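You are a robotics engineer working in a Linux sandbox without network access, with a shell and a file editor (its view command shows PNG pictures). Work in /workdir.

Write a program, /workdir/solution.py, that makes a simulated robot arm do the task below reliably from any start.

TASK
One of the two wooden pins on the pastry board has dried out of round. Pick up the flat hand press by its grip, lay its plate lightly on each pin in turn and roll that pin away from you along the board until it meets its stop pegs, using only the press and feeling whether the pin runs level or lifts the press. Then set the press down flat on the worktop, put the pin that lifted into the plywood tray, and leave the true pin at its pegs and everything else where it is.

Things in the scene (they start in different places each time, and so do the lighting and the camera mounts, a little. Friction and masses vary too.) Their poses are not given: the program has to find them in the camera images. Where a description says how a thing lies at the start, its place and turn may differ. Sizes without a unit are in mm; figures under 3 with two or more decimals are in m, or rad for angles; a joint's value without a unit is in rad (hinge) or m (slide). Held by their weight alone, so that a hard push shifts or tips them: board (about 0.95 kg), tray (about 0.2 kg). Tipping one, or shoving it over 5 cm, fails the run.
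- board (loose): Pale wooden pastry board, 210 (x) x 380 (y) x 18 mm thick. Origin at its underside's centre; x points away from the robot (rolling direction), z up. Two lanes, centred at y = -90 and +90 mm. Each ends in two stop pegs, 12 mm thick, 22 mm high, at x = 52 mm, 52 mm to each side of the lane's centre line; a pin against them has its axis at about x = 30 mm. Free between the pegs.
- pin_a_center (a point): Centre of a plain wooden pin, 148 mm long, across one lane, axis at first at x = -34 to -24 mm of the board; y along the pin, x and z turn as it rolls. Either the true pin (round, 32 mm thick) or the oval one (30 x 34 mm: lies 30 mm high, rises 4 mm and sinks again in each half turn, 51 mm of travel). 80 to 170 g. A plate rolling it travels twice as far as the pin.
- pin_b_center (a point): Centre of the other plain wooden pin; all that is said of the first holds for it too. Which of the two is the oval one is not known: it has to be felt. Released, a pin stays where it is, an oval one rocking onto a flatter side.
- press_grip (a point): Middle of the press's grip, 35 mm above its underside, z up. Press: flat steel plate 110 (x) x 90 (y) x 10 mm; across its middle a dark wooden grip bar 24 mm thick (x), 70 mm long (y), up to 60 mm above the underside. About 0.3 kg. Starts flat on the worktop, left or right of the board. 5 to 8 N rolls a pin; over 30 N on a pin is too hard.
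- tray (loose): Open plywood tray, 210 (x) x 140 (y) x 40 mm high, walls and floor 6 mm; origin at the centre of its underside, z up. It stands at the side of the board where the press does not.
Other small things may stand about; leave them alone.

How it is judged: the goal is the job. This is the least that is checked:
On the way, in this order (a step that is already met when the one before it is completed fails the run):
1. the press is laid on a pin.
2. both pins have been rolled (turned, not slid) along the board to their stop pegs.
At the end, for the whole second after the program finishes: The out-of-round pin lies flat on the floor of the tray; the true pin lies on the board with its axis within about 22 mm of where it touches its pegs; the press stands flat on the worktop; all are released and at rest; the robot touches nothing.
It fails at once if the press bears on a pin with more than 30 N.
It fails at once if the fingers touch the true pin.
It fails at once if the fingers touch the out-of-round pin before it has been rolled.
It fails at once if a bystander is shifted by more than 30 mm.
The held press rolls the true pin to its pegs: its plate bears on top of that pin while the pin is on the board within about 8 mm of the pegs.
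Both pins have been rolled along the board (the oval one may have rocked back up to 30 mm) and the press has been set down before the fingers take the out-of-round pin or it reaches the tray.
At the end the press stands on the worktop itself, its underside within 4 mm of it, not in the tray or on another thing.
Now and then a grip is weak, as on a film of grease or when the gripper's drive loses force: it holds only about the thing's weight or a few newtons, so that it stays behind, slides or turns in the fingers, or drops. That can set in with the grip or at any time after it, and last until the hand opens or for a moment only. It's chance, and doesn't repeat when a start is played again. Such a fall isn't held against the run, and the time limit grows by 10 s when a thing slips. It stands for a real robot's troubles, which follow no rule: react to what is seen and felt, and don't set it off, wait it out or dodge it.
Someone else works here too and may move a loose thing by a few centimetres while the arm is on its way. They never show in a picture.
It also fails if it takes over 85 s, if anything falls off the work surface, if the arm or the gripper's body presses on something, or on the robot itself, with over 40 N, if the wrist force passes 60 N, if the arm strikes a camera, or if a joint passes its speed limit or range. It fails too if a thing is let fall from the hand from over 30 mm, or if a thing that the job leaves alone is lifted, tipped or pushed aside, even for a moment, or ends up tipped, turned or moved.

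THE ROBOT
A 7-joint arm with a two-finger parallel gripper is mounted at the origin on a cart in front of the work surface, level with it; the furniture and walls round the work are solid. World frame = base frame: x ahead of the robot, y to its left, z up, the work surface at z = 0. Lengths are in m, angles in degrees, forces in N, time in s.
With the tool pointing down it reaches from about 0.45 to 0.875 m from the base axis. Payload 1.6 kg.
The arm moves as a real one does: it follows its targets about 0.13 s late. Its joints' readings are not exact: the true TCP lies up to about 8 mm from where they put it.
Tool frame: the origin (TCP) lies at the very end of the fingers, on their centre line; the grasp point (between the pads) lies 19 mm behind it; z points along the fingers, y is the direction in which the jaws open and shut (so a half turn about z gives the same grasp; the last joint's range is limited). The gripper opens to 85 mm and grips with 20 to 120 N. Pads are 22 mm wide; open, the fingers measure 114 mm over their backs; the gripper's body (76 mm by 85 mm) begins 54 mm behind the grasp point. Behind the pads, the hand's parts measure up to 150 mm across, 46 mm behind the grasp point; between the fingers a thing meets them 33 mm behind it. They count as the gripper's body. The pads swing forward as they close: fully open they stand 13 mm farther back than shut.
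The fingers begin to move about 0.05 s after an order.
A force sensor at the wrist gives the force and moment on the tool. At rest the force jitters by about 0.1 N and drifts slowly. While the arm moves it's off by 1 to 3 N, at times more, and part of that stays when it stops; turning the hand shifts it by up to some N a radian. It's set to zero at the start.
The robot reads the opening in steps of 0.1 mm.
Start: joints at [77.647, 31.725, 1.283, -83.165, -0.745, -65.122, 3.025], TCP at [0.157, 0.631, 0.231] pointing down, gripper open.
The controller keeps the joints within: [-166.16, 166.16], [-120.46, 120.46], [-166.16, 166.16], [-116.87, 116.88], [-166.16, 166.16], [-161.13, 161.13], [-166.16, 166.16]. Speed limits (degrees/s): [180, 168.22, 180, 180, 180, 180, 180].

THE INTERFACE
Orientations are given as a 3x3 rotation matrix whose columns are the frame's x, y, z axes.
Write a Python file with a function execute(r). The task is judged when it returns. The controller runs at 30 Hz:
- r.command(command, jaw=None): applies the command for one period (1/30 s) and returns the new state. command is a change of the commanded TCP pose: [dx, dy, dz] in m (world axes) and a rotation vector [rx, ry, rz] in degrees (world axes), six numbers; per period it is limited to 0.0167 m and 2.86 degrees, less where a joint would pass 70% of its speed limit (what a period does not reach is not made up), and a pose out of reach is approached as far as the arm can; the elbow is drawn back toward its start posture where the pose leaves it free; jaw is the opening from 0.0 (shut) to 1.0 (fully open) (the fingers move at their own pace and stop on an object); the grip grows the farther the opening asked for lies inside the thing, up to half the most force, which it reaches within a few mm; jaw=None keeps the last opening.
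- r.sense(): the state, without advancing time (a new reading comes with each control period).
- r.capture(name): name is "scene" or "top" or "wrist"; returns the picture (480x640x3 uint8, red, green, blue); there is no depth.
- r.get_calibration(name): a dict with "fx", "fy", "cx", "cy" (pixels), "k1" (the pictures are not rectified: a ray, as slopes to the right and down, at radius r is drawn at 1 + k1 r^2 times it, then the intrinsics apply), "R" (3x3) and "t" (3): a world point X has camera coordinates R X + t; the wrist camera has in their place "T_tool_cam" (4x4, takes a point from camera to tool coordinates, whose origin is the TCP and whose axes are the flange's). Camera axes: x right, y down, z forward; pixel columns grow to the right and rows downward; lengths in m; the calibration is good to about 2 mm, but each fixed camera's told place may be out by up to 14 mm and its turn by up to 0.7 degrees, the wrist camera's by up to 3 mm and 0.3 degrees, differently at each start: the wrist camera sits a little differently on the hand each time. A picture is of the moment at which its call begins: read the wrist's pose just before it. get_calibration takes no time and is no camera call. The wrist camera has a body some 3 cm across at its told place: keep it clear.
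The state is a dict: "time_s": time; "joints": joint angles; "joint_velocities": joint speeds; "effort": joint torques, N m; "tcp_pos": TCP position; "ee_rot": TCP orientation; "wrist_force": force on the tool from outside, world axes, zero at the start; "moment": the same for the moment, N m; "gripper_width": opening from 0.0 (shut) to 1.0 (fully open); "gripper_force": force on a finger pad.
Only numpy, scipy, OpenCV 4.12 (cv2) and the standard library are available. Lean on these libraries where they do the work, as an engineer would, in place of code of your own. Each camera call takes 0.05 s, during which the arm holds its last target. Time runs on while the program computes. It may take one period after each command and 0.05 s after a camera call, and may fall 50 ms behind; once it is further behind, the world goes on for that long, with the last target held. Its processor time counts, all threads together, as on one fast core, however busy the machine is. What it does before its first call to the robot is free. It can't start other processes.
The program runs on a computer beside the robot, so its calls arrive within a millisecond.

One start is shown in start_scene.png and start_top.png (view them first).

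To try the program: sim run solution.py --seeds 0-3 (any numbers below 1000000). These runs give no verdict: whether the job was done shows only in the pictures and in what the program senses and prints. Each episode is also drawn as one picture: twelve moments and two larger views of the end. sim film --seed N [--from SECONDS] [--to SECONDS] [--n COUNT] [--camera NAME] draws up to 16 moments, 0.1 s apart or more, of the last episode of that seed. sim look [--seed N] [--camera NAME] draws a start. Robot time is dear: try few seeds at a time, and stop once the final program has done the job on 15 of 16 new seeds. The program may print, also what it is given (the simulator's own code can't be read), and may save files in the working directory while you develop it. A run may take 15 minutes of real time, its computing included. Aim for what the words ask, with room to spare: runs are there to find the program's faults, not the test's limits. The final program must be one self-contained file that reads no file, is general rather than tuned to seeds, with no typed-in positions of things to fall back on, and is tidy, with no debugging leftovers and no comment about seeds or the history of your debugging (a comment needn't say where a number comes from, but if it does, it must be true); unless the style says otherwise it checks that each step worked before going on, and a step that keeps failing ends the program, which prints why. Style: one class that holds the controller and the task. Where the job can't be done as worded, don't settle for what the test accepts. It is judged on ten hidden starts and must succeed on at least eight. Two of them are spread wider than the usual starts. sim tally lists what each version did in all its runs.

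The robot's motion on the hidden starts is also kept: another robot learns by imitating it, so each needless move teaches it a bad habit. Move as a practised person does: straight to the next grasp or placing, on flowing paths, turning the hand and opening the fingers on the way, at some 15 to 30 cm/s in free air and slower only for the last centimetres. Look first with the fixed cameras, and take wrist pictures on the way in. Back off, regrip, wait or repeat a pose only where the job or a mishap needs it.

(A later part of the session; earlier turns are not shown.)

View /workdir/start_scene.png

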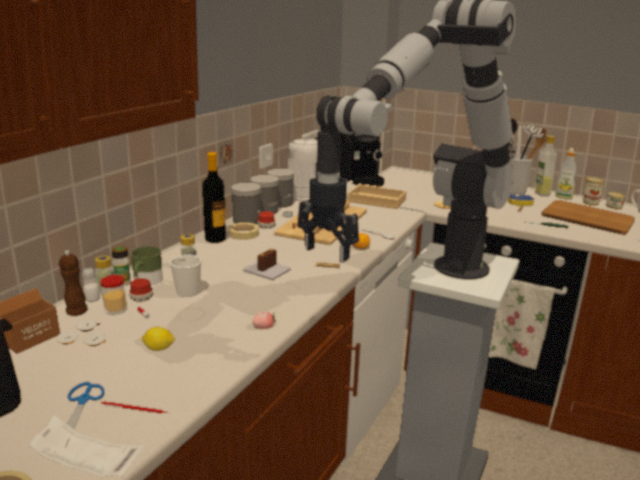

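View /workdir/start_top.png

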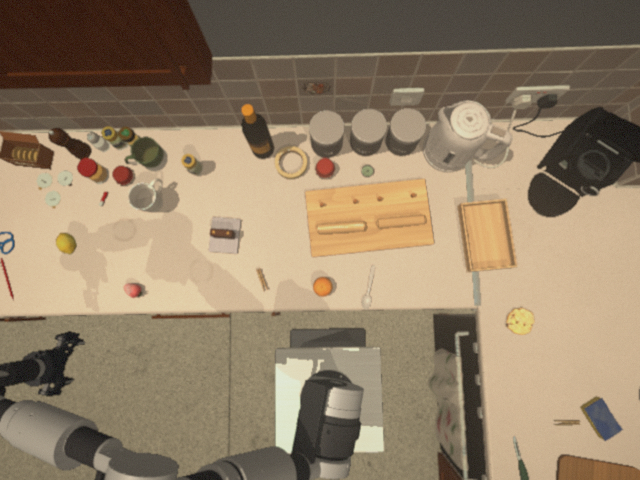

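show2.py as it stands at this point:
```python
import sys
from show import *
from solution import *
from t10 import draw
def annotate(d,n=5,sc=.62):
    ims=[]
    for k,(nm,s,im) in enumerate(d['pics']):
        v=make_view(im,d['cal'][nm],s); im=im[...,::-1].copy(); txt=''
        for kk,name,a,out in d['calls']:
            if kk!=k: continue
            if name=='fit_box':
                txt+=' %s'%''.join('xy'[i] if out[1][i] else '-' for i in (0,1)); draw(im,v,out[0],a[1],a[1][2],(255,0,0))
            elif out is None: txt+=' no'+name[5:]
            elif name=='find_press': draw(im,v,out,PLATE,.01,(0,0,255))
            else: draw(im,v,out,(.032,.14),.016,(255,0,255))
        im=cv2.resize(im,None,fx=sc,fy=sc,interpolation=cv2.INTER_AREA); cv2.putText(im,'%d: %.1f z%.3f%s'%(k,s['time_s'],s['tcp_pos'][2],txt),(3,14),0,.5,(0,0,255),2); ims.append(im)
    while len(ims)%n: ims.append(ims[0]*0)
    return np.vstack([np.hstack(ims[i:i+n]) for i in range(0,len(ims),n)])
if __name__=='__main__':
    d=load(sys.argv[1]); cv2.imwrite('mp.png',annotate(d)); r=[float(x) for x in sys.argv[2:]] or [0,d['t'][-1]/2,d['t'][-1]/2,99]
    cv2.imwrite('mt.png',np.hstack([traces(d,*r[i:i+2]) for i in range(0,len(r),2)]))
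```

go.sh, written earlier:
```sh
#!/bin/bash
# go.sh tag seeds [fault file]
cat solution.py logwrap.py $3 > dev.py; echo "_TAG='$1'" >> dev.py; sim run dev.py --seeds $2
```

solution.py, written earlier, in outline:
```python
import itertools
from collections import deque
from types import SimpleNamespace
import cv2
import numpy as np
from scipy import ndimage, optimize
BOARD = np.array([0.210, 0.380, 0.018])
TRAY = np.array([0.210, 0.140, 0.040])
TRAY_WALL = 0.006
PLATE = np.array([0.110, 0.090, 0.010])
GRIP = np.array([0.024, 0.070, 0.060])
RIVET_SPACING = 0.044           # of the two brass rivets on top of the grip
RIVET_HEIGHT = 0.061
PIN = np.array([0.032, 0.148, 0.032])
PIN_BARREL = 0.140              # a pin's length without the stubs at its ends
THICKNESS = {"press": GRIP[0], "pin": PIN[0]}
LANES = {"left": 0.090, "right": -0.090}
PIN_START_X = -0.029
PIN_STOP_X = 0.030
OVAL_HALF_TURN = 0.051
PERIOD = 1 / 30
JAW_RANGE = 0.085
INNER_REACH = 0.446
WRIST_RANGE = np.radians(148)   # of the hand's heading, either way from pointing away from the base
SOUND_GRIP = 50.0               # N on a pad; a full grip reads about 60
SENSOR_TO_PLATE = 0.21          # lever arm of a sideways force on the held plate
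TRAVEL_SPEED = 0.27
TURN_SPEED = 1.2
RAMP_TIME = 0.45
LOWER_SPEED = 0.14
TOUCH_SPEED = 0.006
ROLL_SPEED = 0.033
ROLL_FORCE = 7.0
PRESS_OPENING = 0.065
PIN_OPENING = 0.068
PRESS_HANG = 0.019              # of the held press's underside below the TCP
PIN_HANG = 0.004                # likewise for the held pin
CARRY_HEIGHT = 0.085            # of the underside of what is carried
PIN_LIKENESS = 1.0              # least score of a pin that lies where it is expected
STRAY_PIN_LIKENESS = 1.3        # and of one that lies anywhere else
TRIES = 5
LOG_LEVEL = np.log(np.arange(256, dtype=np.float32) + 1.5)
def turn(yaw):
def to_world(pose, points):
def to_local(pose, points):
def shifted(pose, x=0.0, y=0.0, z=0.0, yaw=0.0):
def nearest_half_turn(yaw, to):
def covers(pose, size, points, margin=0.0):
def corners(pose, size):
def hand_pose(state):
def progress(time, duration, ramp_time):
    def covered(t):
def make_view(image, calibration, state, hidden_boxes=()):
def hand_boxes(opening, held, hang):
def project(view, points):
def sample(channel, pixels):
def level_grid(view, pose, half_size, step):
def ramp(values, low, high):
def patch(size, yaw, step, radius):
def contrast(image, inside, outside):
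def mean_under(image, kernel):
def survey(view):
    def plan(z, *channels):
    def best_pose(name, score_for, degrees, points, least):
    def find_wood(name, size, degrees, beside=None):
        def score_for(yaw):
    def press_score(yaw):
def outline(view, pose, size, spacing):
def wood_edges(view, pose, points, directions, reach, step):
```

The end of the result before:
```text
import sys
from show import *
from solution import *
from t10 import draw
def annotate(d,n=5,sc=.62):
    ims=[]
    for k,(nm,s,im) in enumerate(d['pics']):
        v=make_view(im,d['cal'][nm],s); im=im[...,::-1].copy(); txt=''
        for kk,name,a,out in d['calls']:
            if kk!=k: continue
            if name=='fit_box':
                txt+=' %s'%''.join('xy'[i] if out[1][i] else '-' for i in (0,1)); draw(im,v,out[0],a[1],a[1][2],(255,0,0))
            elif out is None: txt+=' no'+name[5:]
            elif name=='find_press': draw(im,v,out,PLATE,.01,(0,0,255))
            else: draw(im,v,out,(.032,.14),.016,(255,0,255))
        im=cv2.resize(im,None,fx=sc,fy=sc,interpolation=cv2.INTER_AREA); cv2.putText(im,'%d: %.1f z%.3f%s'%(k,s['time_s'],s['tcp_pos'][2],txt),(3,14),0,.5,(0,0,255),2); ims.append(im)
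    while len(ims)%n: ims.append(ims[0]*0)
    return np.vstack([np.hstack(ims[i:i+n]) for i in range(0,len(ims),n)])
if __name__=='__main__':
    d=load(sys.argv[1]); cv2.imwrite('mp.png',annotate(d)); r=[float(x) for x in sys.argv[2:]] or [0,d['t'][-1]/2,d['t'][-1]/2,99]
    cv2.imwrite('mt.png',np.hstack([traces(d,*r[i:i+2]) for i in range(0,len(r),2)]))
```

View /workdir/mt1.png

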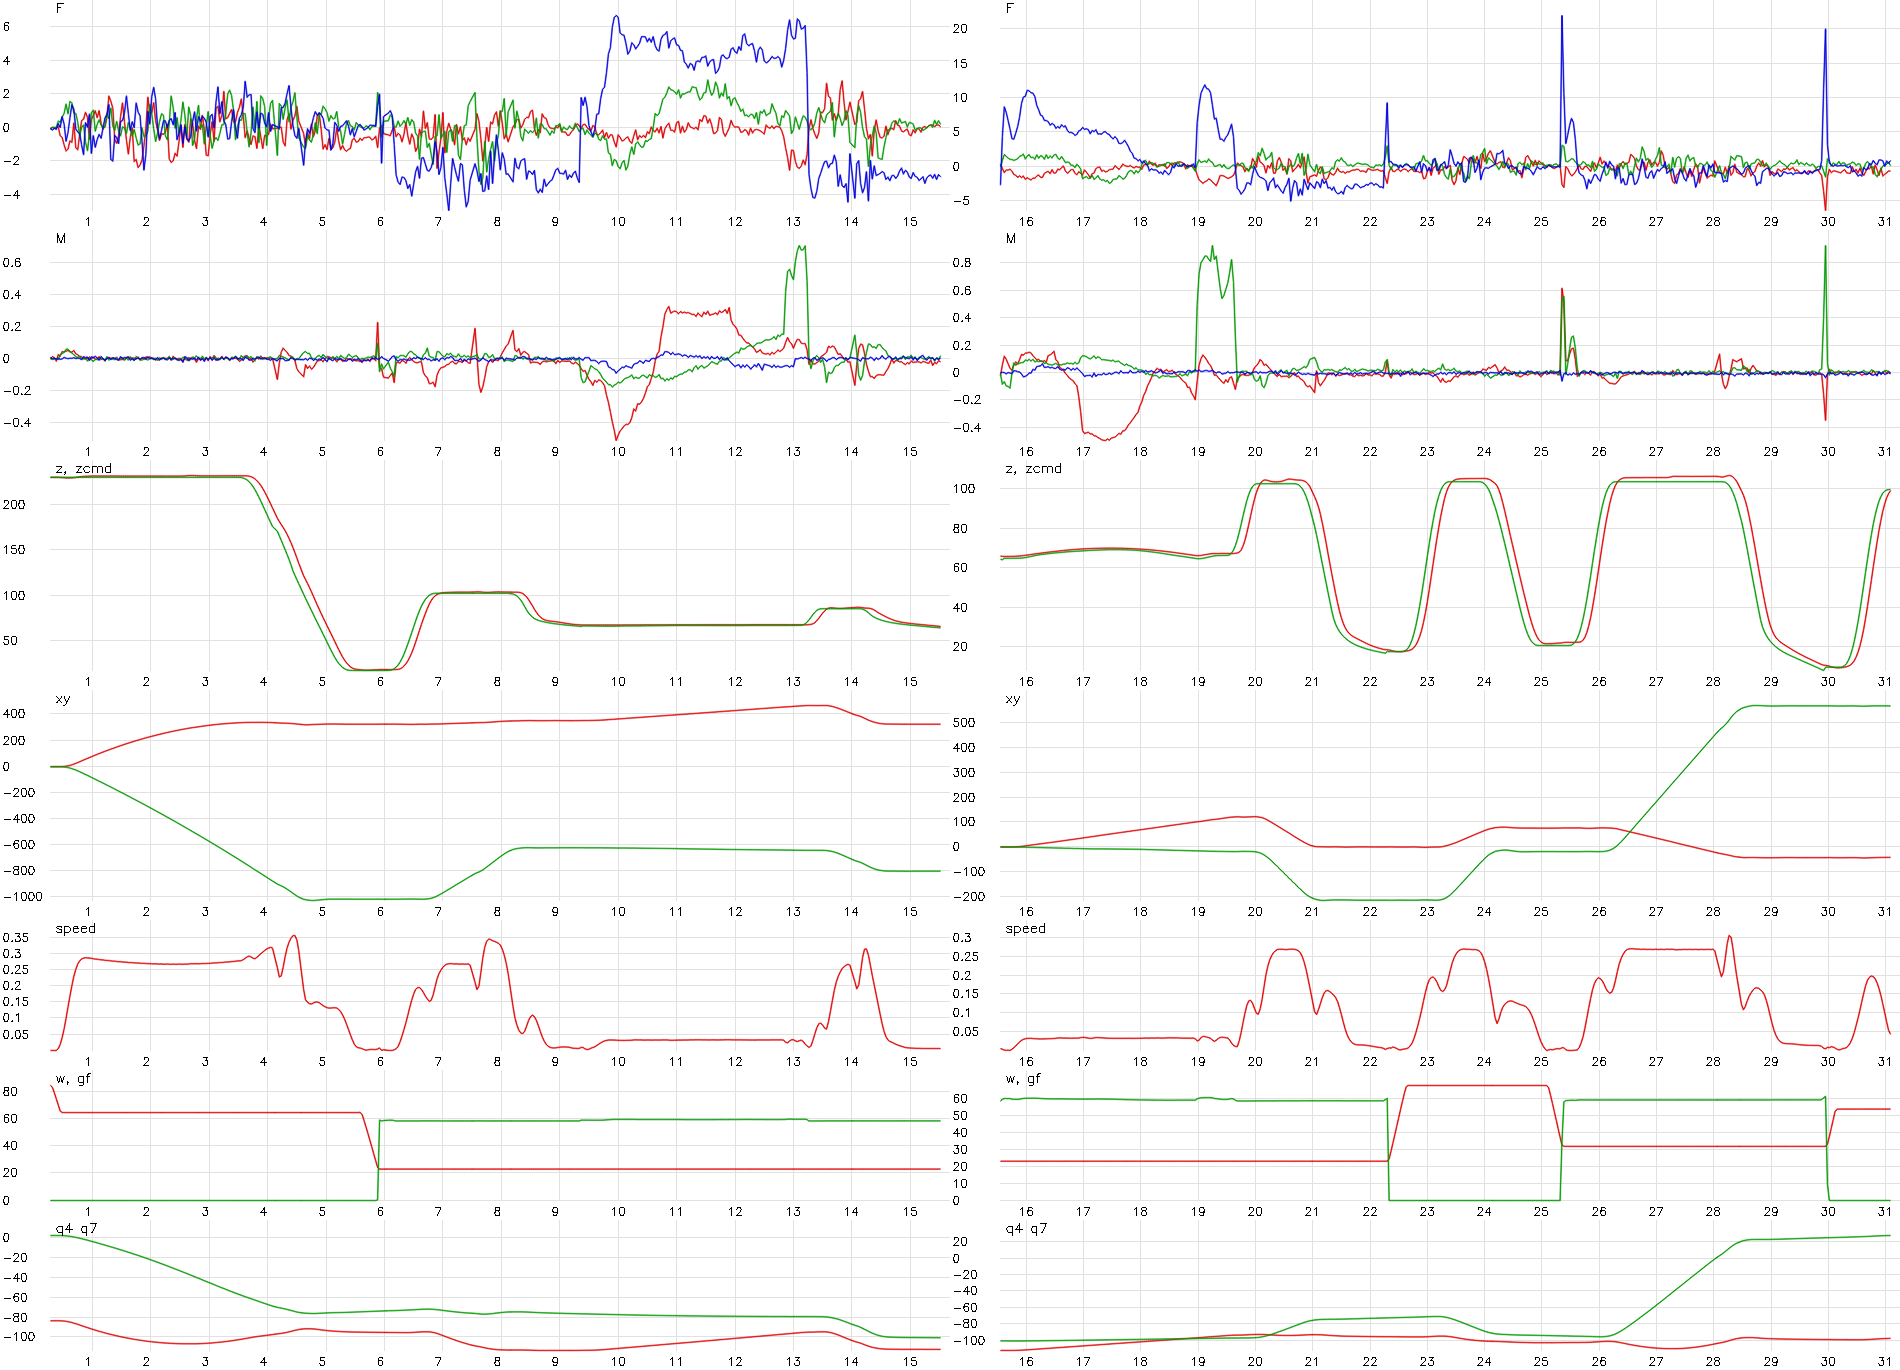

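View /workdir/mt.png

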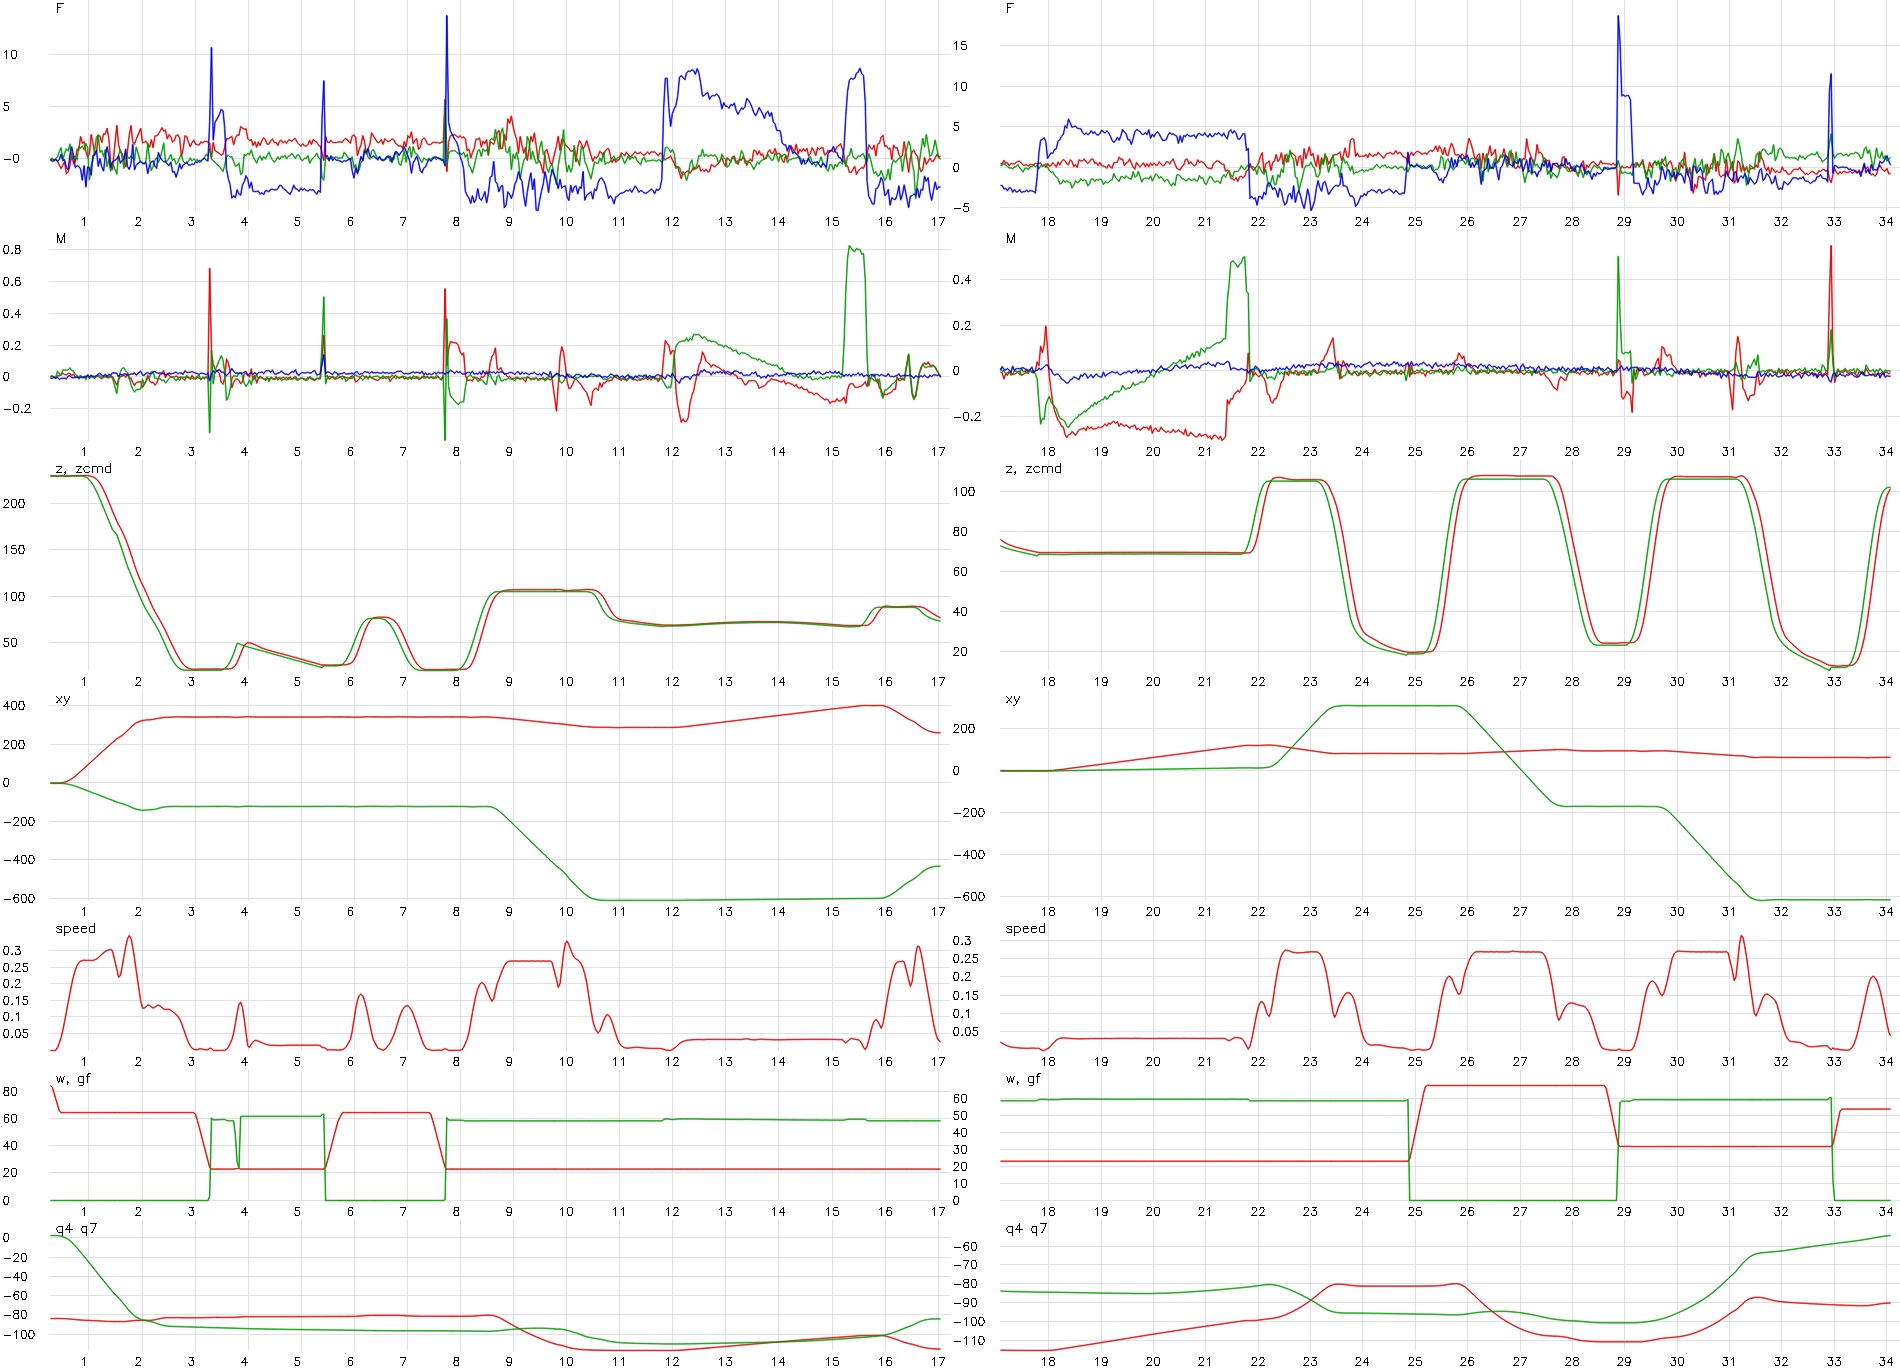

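```bash
cd /workdir && cat > fD.py <<'EOF'

# false alarms only: a weak-grip reading during the first roll, and a mishap during the second
_bear = PinSorter.bear; _weak = PinSorter.grip_is_weak; _s = dict(n={}, weak=False, done=set())
def bear(self, lane, unloaded, speed):
    _s['n'][lane] = _s['n'].get(lane, 0) + 1
    first = lane == next(iter(_s['n']))
    if first and _s['n'][lane] == 25: _s['weak'] = True; print('INJECT weak reading', round(self.now, 1))
    if not first and _s['n'][lane] == 45: raise RuntimeError('INJECTED mishap')
    return _bear(self, lane, unloaded, speed)
def weak(self):
    if self.opening > 0.02: _s['weak'] = False
    return _s['weak'] or _weak(self)
PinSorter.bear = bear; PinSorter.grip_is_weak = weak
EOF
./go.sh i 9,10 fD.py
```

```text
seed 9: ran (36.88 s, 0.3 s of it while the program computed)
  peaks (forces smoothed over 0.04 s; joint_speed as a share of its limit): {'wrist_N': 11.27, 'joint_speed': 0.44}; upsets: ['press was moved 22 mm at 1.9 s']
  printed:
    INJECT weak reading 8.5
    8.5 s: the press slides in the fingers; taking a new grip.
    11.0 s: the press slides in the fingers; taking a new grip.
    11.9 s: the press keeps sliding in the fingers; trying again.
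    22.9 s: the grip on the press is not sound; trying again.
    27.1 s: the grip on the press is not sound; trying again.
    31.3 s: the grip on the press is not sound; trying again.
    Giving up: test_pins keeps failing: the grip on the press is not sound.
    LOG data/i_925305.pkl end 35.5
seed 10: ran (29.76 s, 0.31 s of it while the program computed)
  peaks (forces smoothed over 0.04 s; joint_speed as a share of its limit): {'wrist_N': 8.49, 'joint_speed': 0.33}
  printed:
    4.4 s: the grip on the press has gone weak; trying again.
    9.5 s: the grip on the press has gone weak; trying again.
    INJECT weak reading 16.9
    16.9 s: the press slides in the fingers; taking a new grip.
    19.0 s: the press slides in the fingers; taking a new grip.
    20.4 s: the press keeps sliding in the fingers; trying again.
    28.0 s: the left pin is not to be seen in its lane; trying again.
    Giving up: test_pins keeps failing: the left pin is not to be seen in its lane.
    LOG data/i_703507.pkl end 28.3
seed 9 drawn, picture: /workdir/pics/film_27_9.png
seed 10 drawn, picture: /workdir/pics/film_27_10.png
2 run
```

```bash
cd /workdir && python3 show2.py data/i_703507.pkl 0 15 15 29 >/dev/null; cp mp.png mp1.png; cp mt.png mt1.png; python3 show2.py data/i_925305.pkl 5 14 14 24
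```

View /workdir/mp1.png

View /workdir/mt1.png

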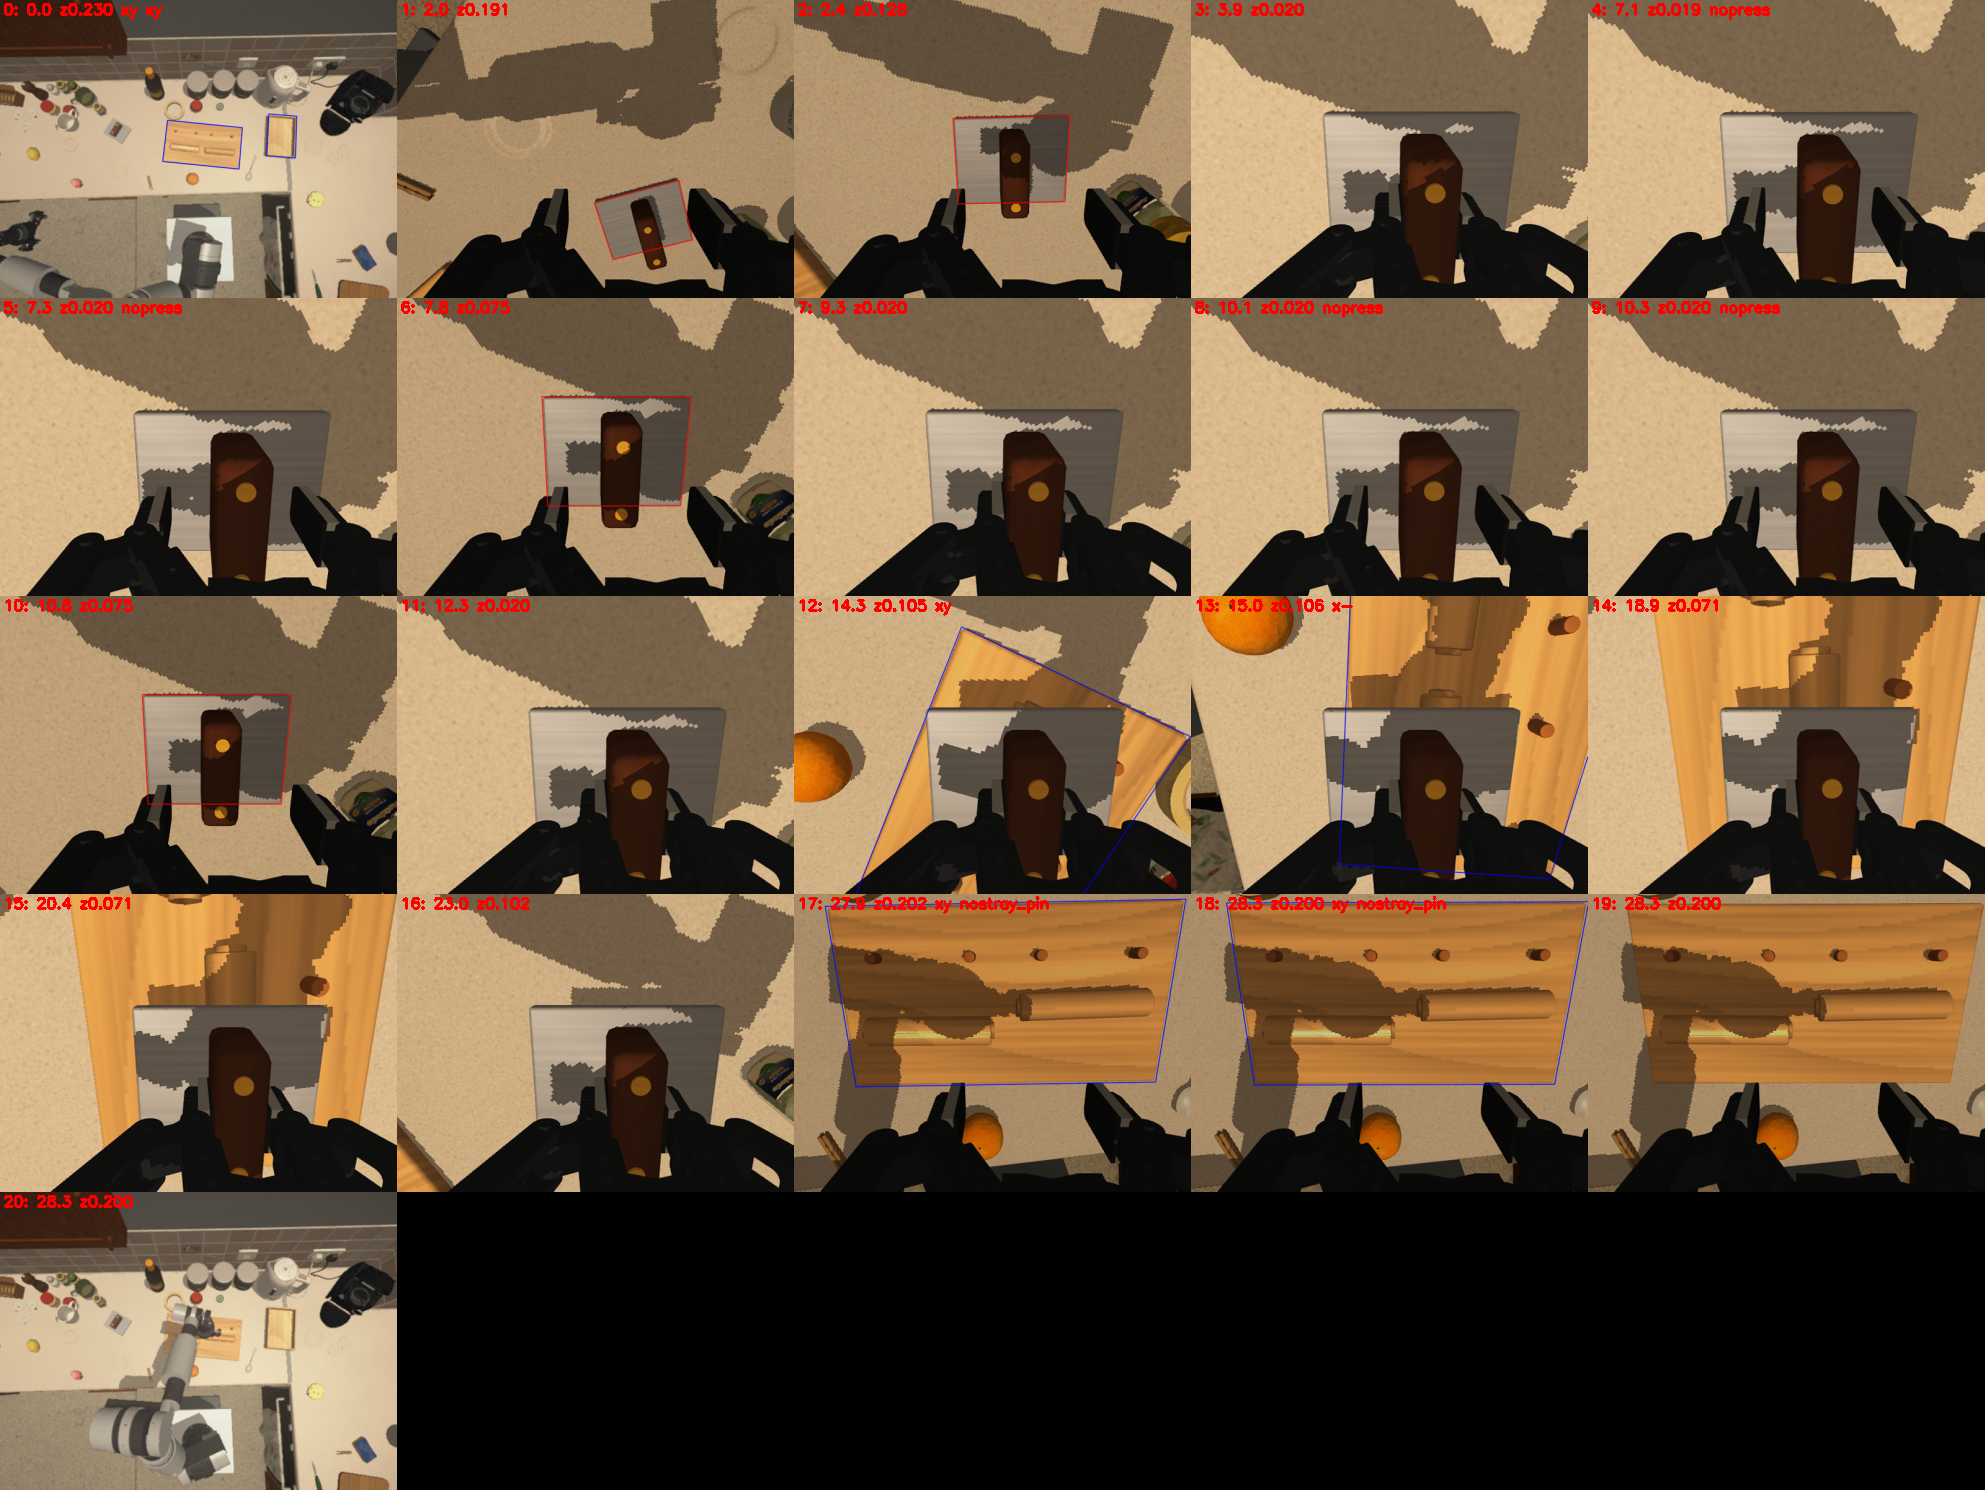

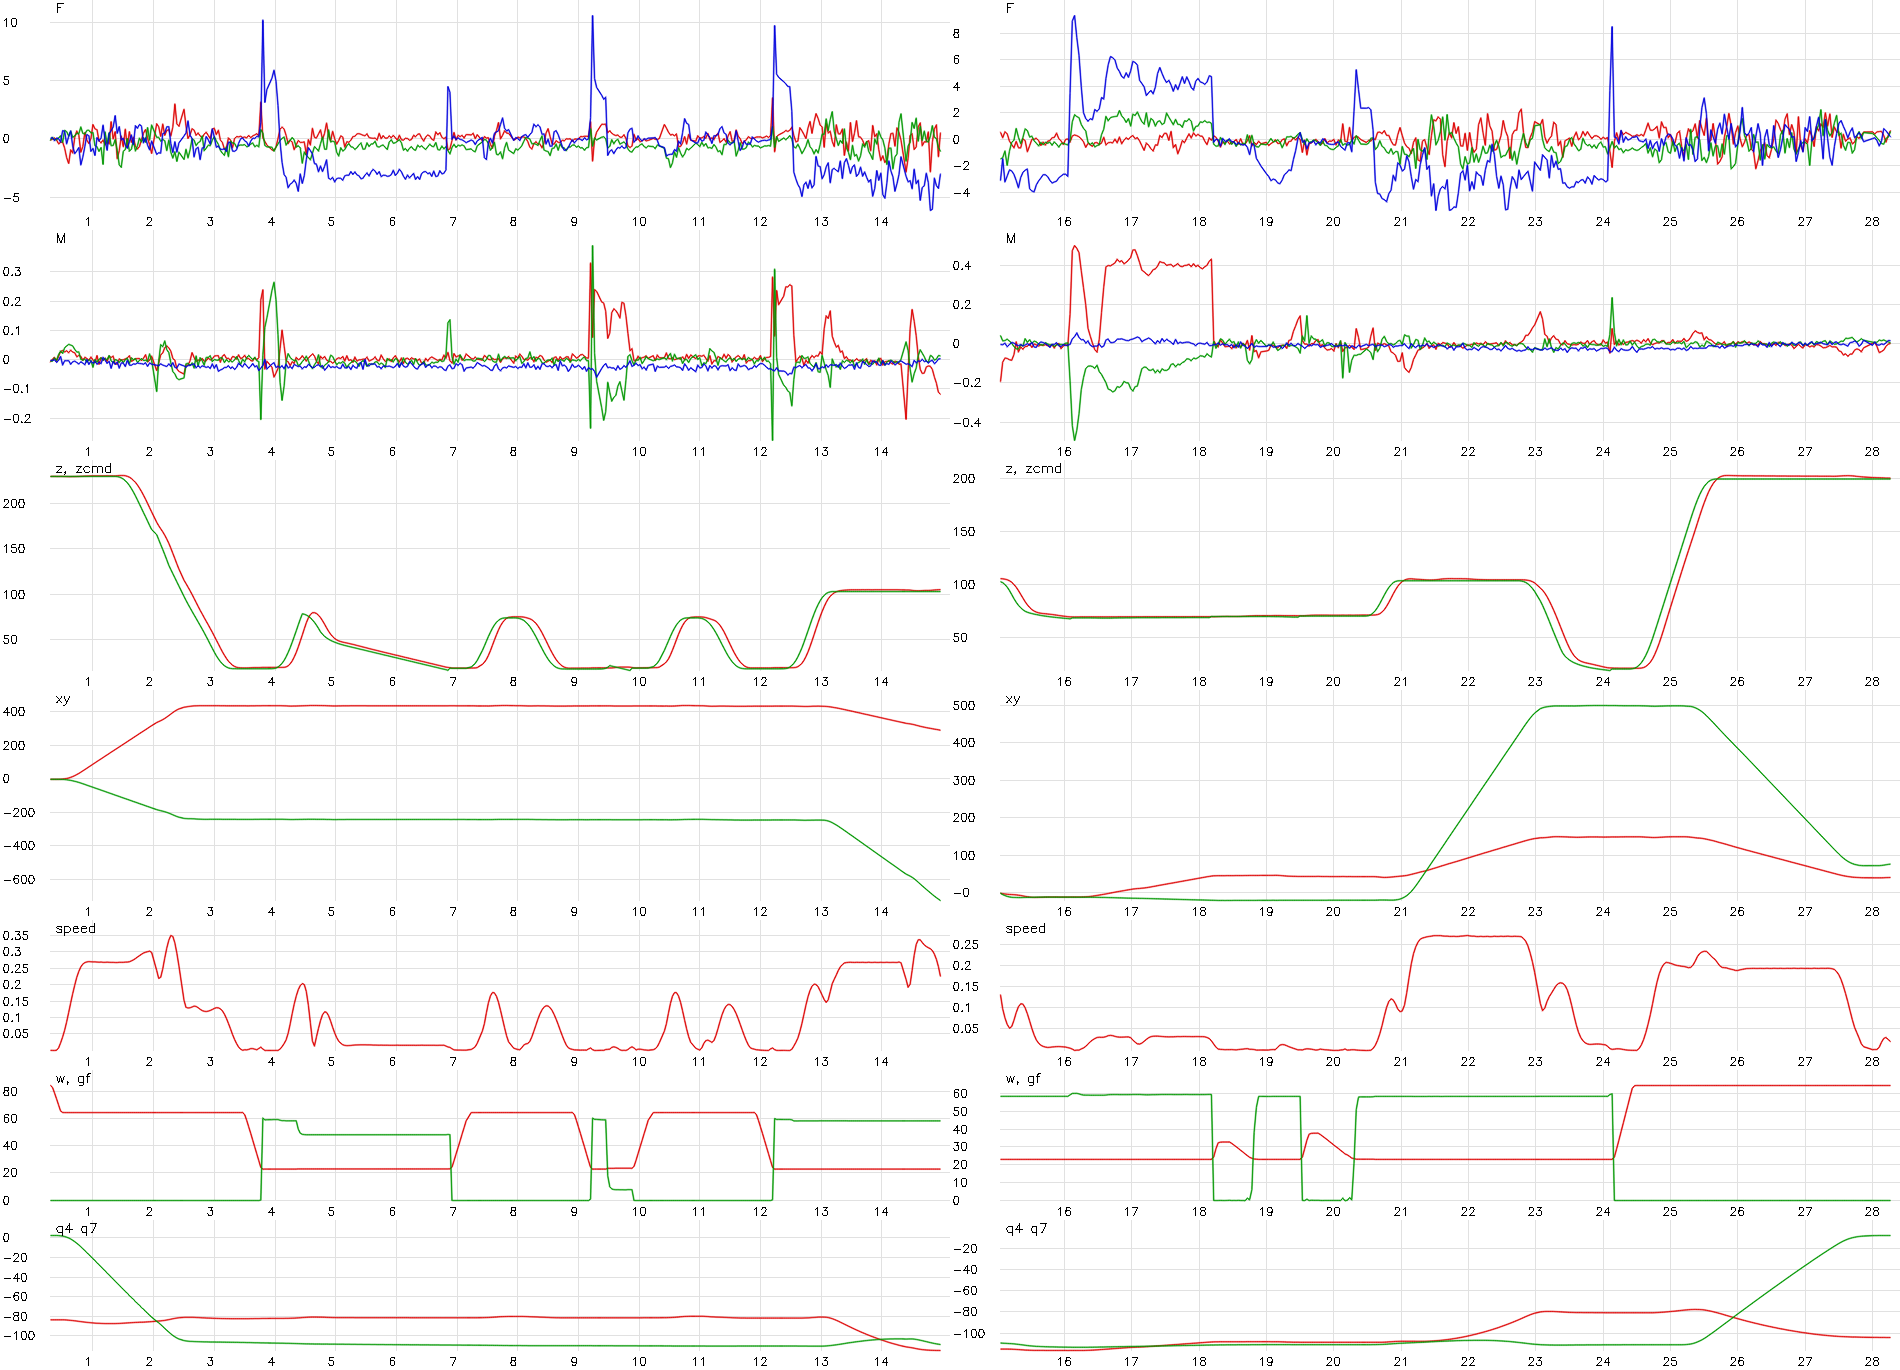

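```bash
cd /workdir && cat > t14.py <<'EOF'
import pickle,glob,solution as S
from solution import *
np.set_printoptions(precision=4,suppress=True,linewidth=200)
for f in sorted(glob.glob('data/i_*')):
    d=pickle.load(open(f,'rb'))
    for k,name,a,out in d['calls']:
        if name!='find_stray_pin': continue
        n,s,im=d['pics'][k]; v=make_view(im,d['cal']['wrist'],s,hand_boxes(s['gripper_width']*.085,None,0))
        R=[]
        for yaw in np.radians(np.arange(-45,45,3)):
            sc,pts=pin_scores(v,shifted(a[0],yaw=yaw),a[1],.002); i=np.unravel_index(sc.argmax(),sc.shape); R.append([np.degrees(yaw),sc[i],*to_local(a[0],pts[i])[:2]])
        R=np.array(R); print(f,k,out); print(R[np.argsort(-R[:,1])[:5]])
        worktop = np.percentile(v.yellowness[(v.light > np.log(60)) & (v.blind == 0)][::17], 15); print('worktop',worktop, 'pin yellowness', np.percentile(sample(v.yellowness,level_grid(v,shifted(a[0],-.009,0,.016),(.012,.06),.004)[0]),[10,30,50]))
for f in sorted(glob.glob('data/[abcghi]_*')):
    d=pickle.load(open(f,'rb')); g=np.array([[s['gripper_force'],j] for c,j,s in d['log']])
    held=ndimage.binary_erosion((g[:,0]>3)&(g[:,1]<.01),iterations=3)
    riv=[]
    for n,s,im in d['pics']:
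        if n=='wrist' and s['gripper_force']>50 and s['tcp_pos'][2]<.03 and s['gripper_width']*85<26:
            v=make_view(im,d['cal']['wrist'],s); sp=find_rivets(v,shifted(v.hand,.022,0,.061-.019),.022); riv.append(max(to_local(v.hand,sp[:2]),key=lambda p:p[0])[:2] if sp else None)
    print(f,np.percentile(g[held,0],[0,1,10,50,100]).round(1),riv)
EOF
python3 t14.py
```

```text
data/i_703507.pkl 17 None
[[-3.      1.2346 -0.0096  0.0085]
 [ 0.      1.229  -0.01   -0.    ]
 [ 6.      1.1699 -0.0106 -0.0333]
 [-6.      1.1647 -0.0109  0.0112]
 [ 3.      1.158  -0.0103 -0.0326]]
worktop 0.389843 pin yellowness [0.7541 0.9412 0.9567]
data/i_703507.pkl 18 None
[[-3.      1.205  -0.0121 -0.0014]
 [ 0.      1.1983 -0.01    0.    ]
 [-6.      1.1593 -0.0107  0.0132]
 [ 6.      1.1576 -0.009  -0.0291]
 [ 3.      1.1354 -0.01   -0.0005]]
worktop 0.38811827 pin yellowness [0.7981 0.9438 0.9573]
data/i_925305.pkl 9 [0.5296 0.0399 0.0183 0.1012]
[[ 0.      1.7194 -0.006   0.004 ]
 [ 3.      1.6913 -0.0083  0.0056]
 [-3.      1.5039 -0.0076  0.0084]
 [ 6.      1.4889 -0.009   0.0091]
 [-6.      1.2809 -0.0095  0.005 ]]
worktop 0.31310797 pin yellowness [0.8968 0.9276 0.9439]
data/i_925305.pkl 9 [ 0.5188 -0.1502  0.0183  0.1012]
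[[ 0.      1.6439 -0.036  -0.004 ]
 [ 3.      1.5867 -0.0338 -0.0038]
 [-6.      1.5857 -0.0327 -0.0046]
 [-3.      1.5759 -0.0343 -0.0042]
 [ 6.      1.3668 -0.0338 -0.0036]]
worktop 0.31310797 pin yellowness [0.816  0.8527 0.8798]
data/a_790036.pkl [58.7 58.8 58.8 58.9 60.6] [array([0.0225, 0.0004])]
data/a_807453.pkl [57.7 58.1 58.1 58.2 59.8] [array([0.0063, 0.0018])]
data/b_022364.pkl [12.  31.1 58.9 59.5 61.4] [array([0.0215, 0.0016]), array([0.021 , 0.0013])]
data/b_628476.pkl [58.8 58.8 58.8 59.3 61.4] [array([ 0.02  , -0.0005])]
data/b_873747.pkl [58.  58.8 58.9 59.2 61.4] [array([ 0.022 , -0.0005])]
data/c_335119.pkl [43.8 43.8 44.2 44.8 61.3] [array([0.0219, 0.0027])]
data/c_642840.pkl [58.8 58.8 58.8 59.4 60.7] [array([0.022 , 0.0005])]
data/c_768196.pkl [58.4 58.8 58.8 59.5 60.8] [array([0.0218, 0.0027])]
data/g_592762.pkl [13.  33.4 33.4 58.9 62.2] [array([0.0233, 0.0017])]
data/g_639989.pkl [58.8 58.8 58.8 59.4 60.8] [array([0.0232, 0.0017])]
data/g_775698.pkl [58.4 58.9 59.  59.4 60.9] [array([ 0.0225, -0.0005])]
data/h_358150.pkl [58.6 58.8 58.8 59.5 61. ] [array([0.0218, 0.0005])]
data/h_592762.pkl [24.1 58.7 58.8 59.5 62.2] [array([0.0233, 0.0017]), array([0.0228, 0.0016])]
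data/h_812795.pkl [58.8 58.8 58.8 59.4 60.8] [array([0.0231, 0.0004])]
data/h_885927.pkl [59.4 59.4 59.4 59.5 61.4] [array([0.0219, 0.001 ])]
data/i_703507.pkl [ 7.9  8.  48.5 58.8 60.5] [array([0.023 , 0.0024]), array([0.0229, 0.0023]), array([0.0229, 0.0023])]
data/i_925305.pkl [53.1 53.1 53.1 58.8 60.5] [array([ 0.0223, -0.0008])]
```

View /workdir/mt.png

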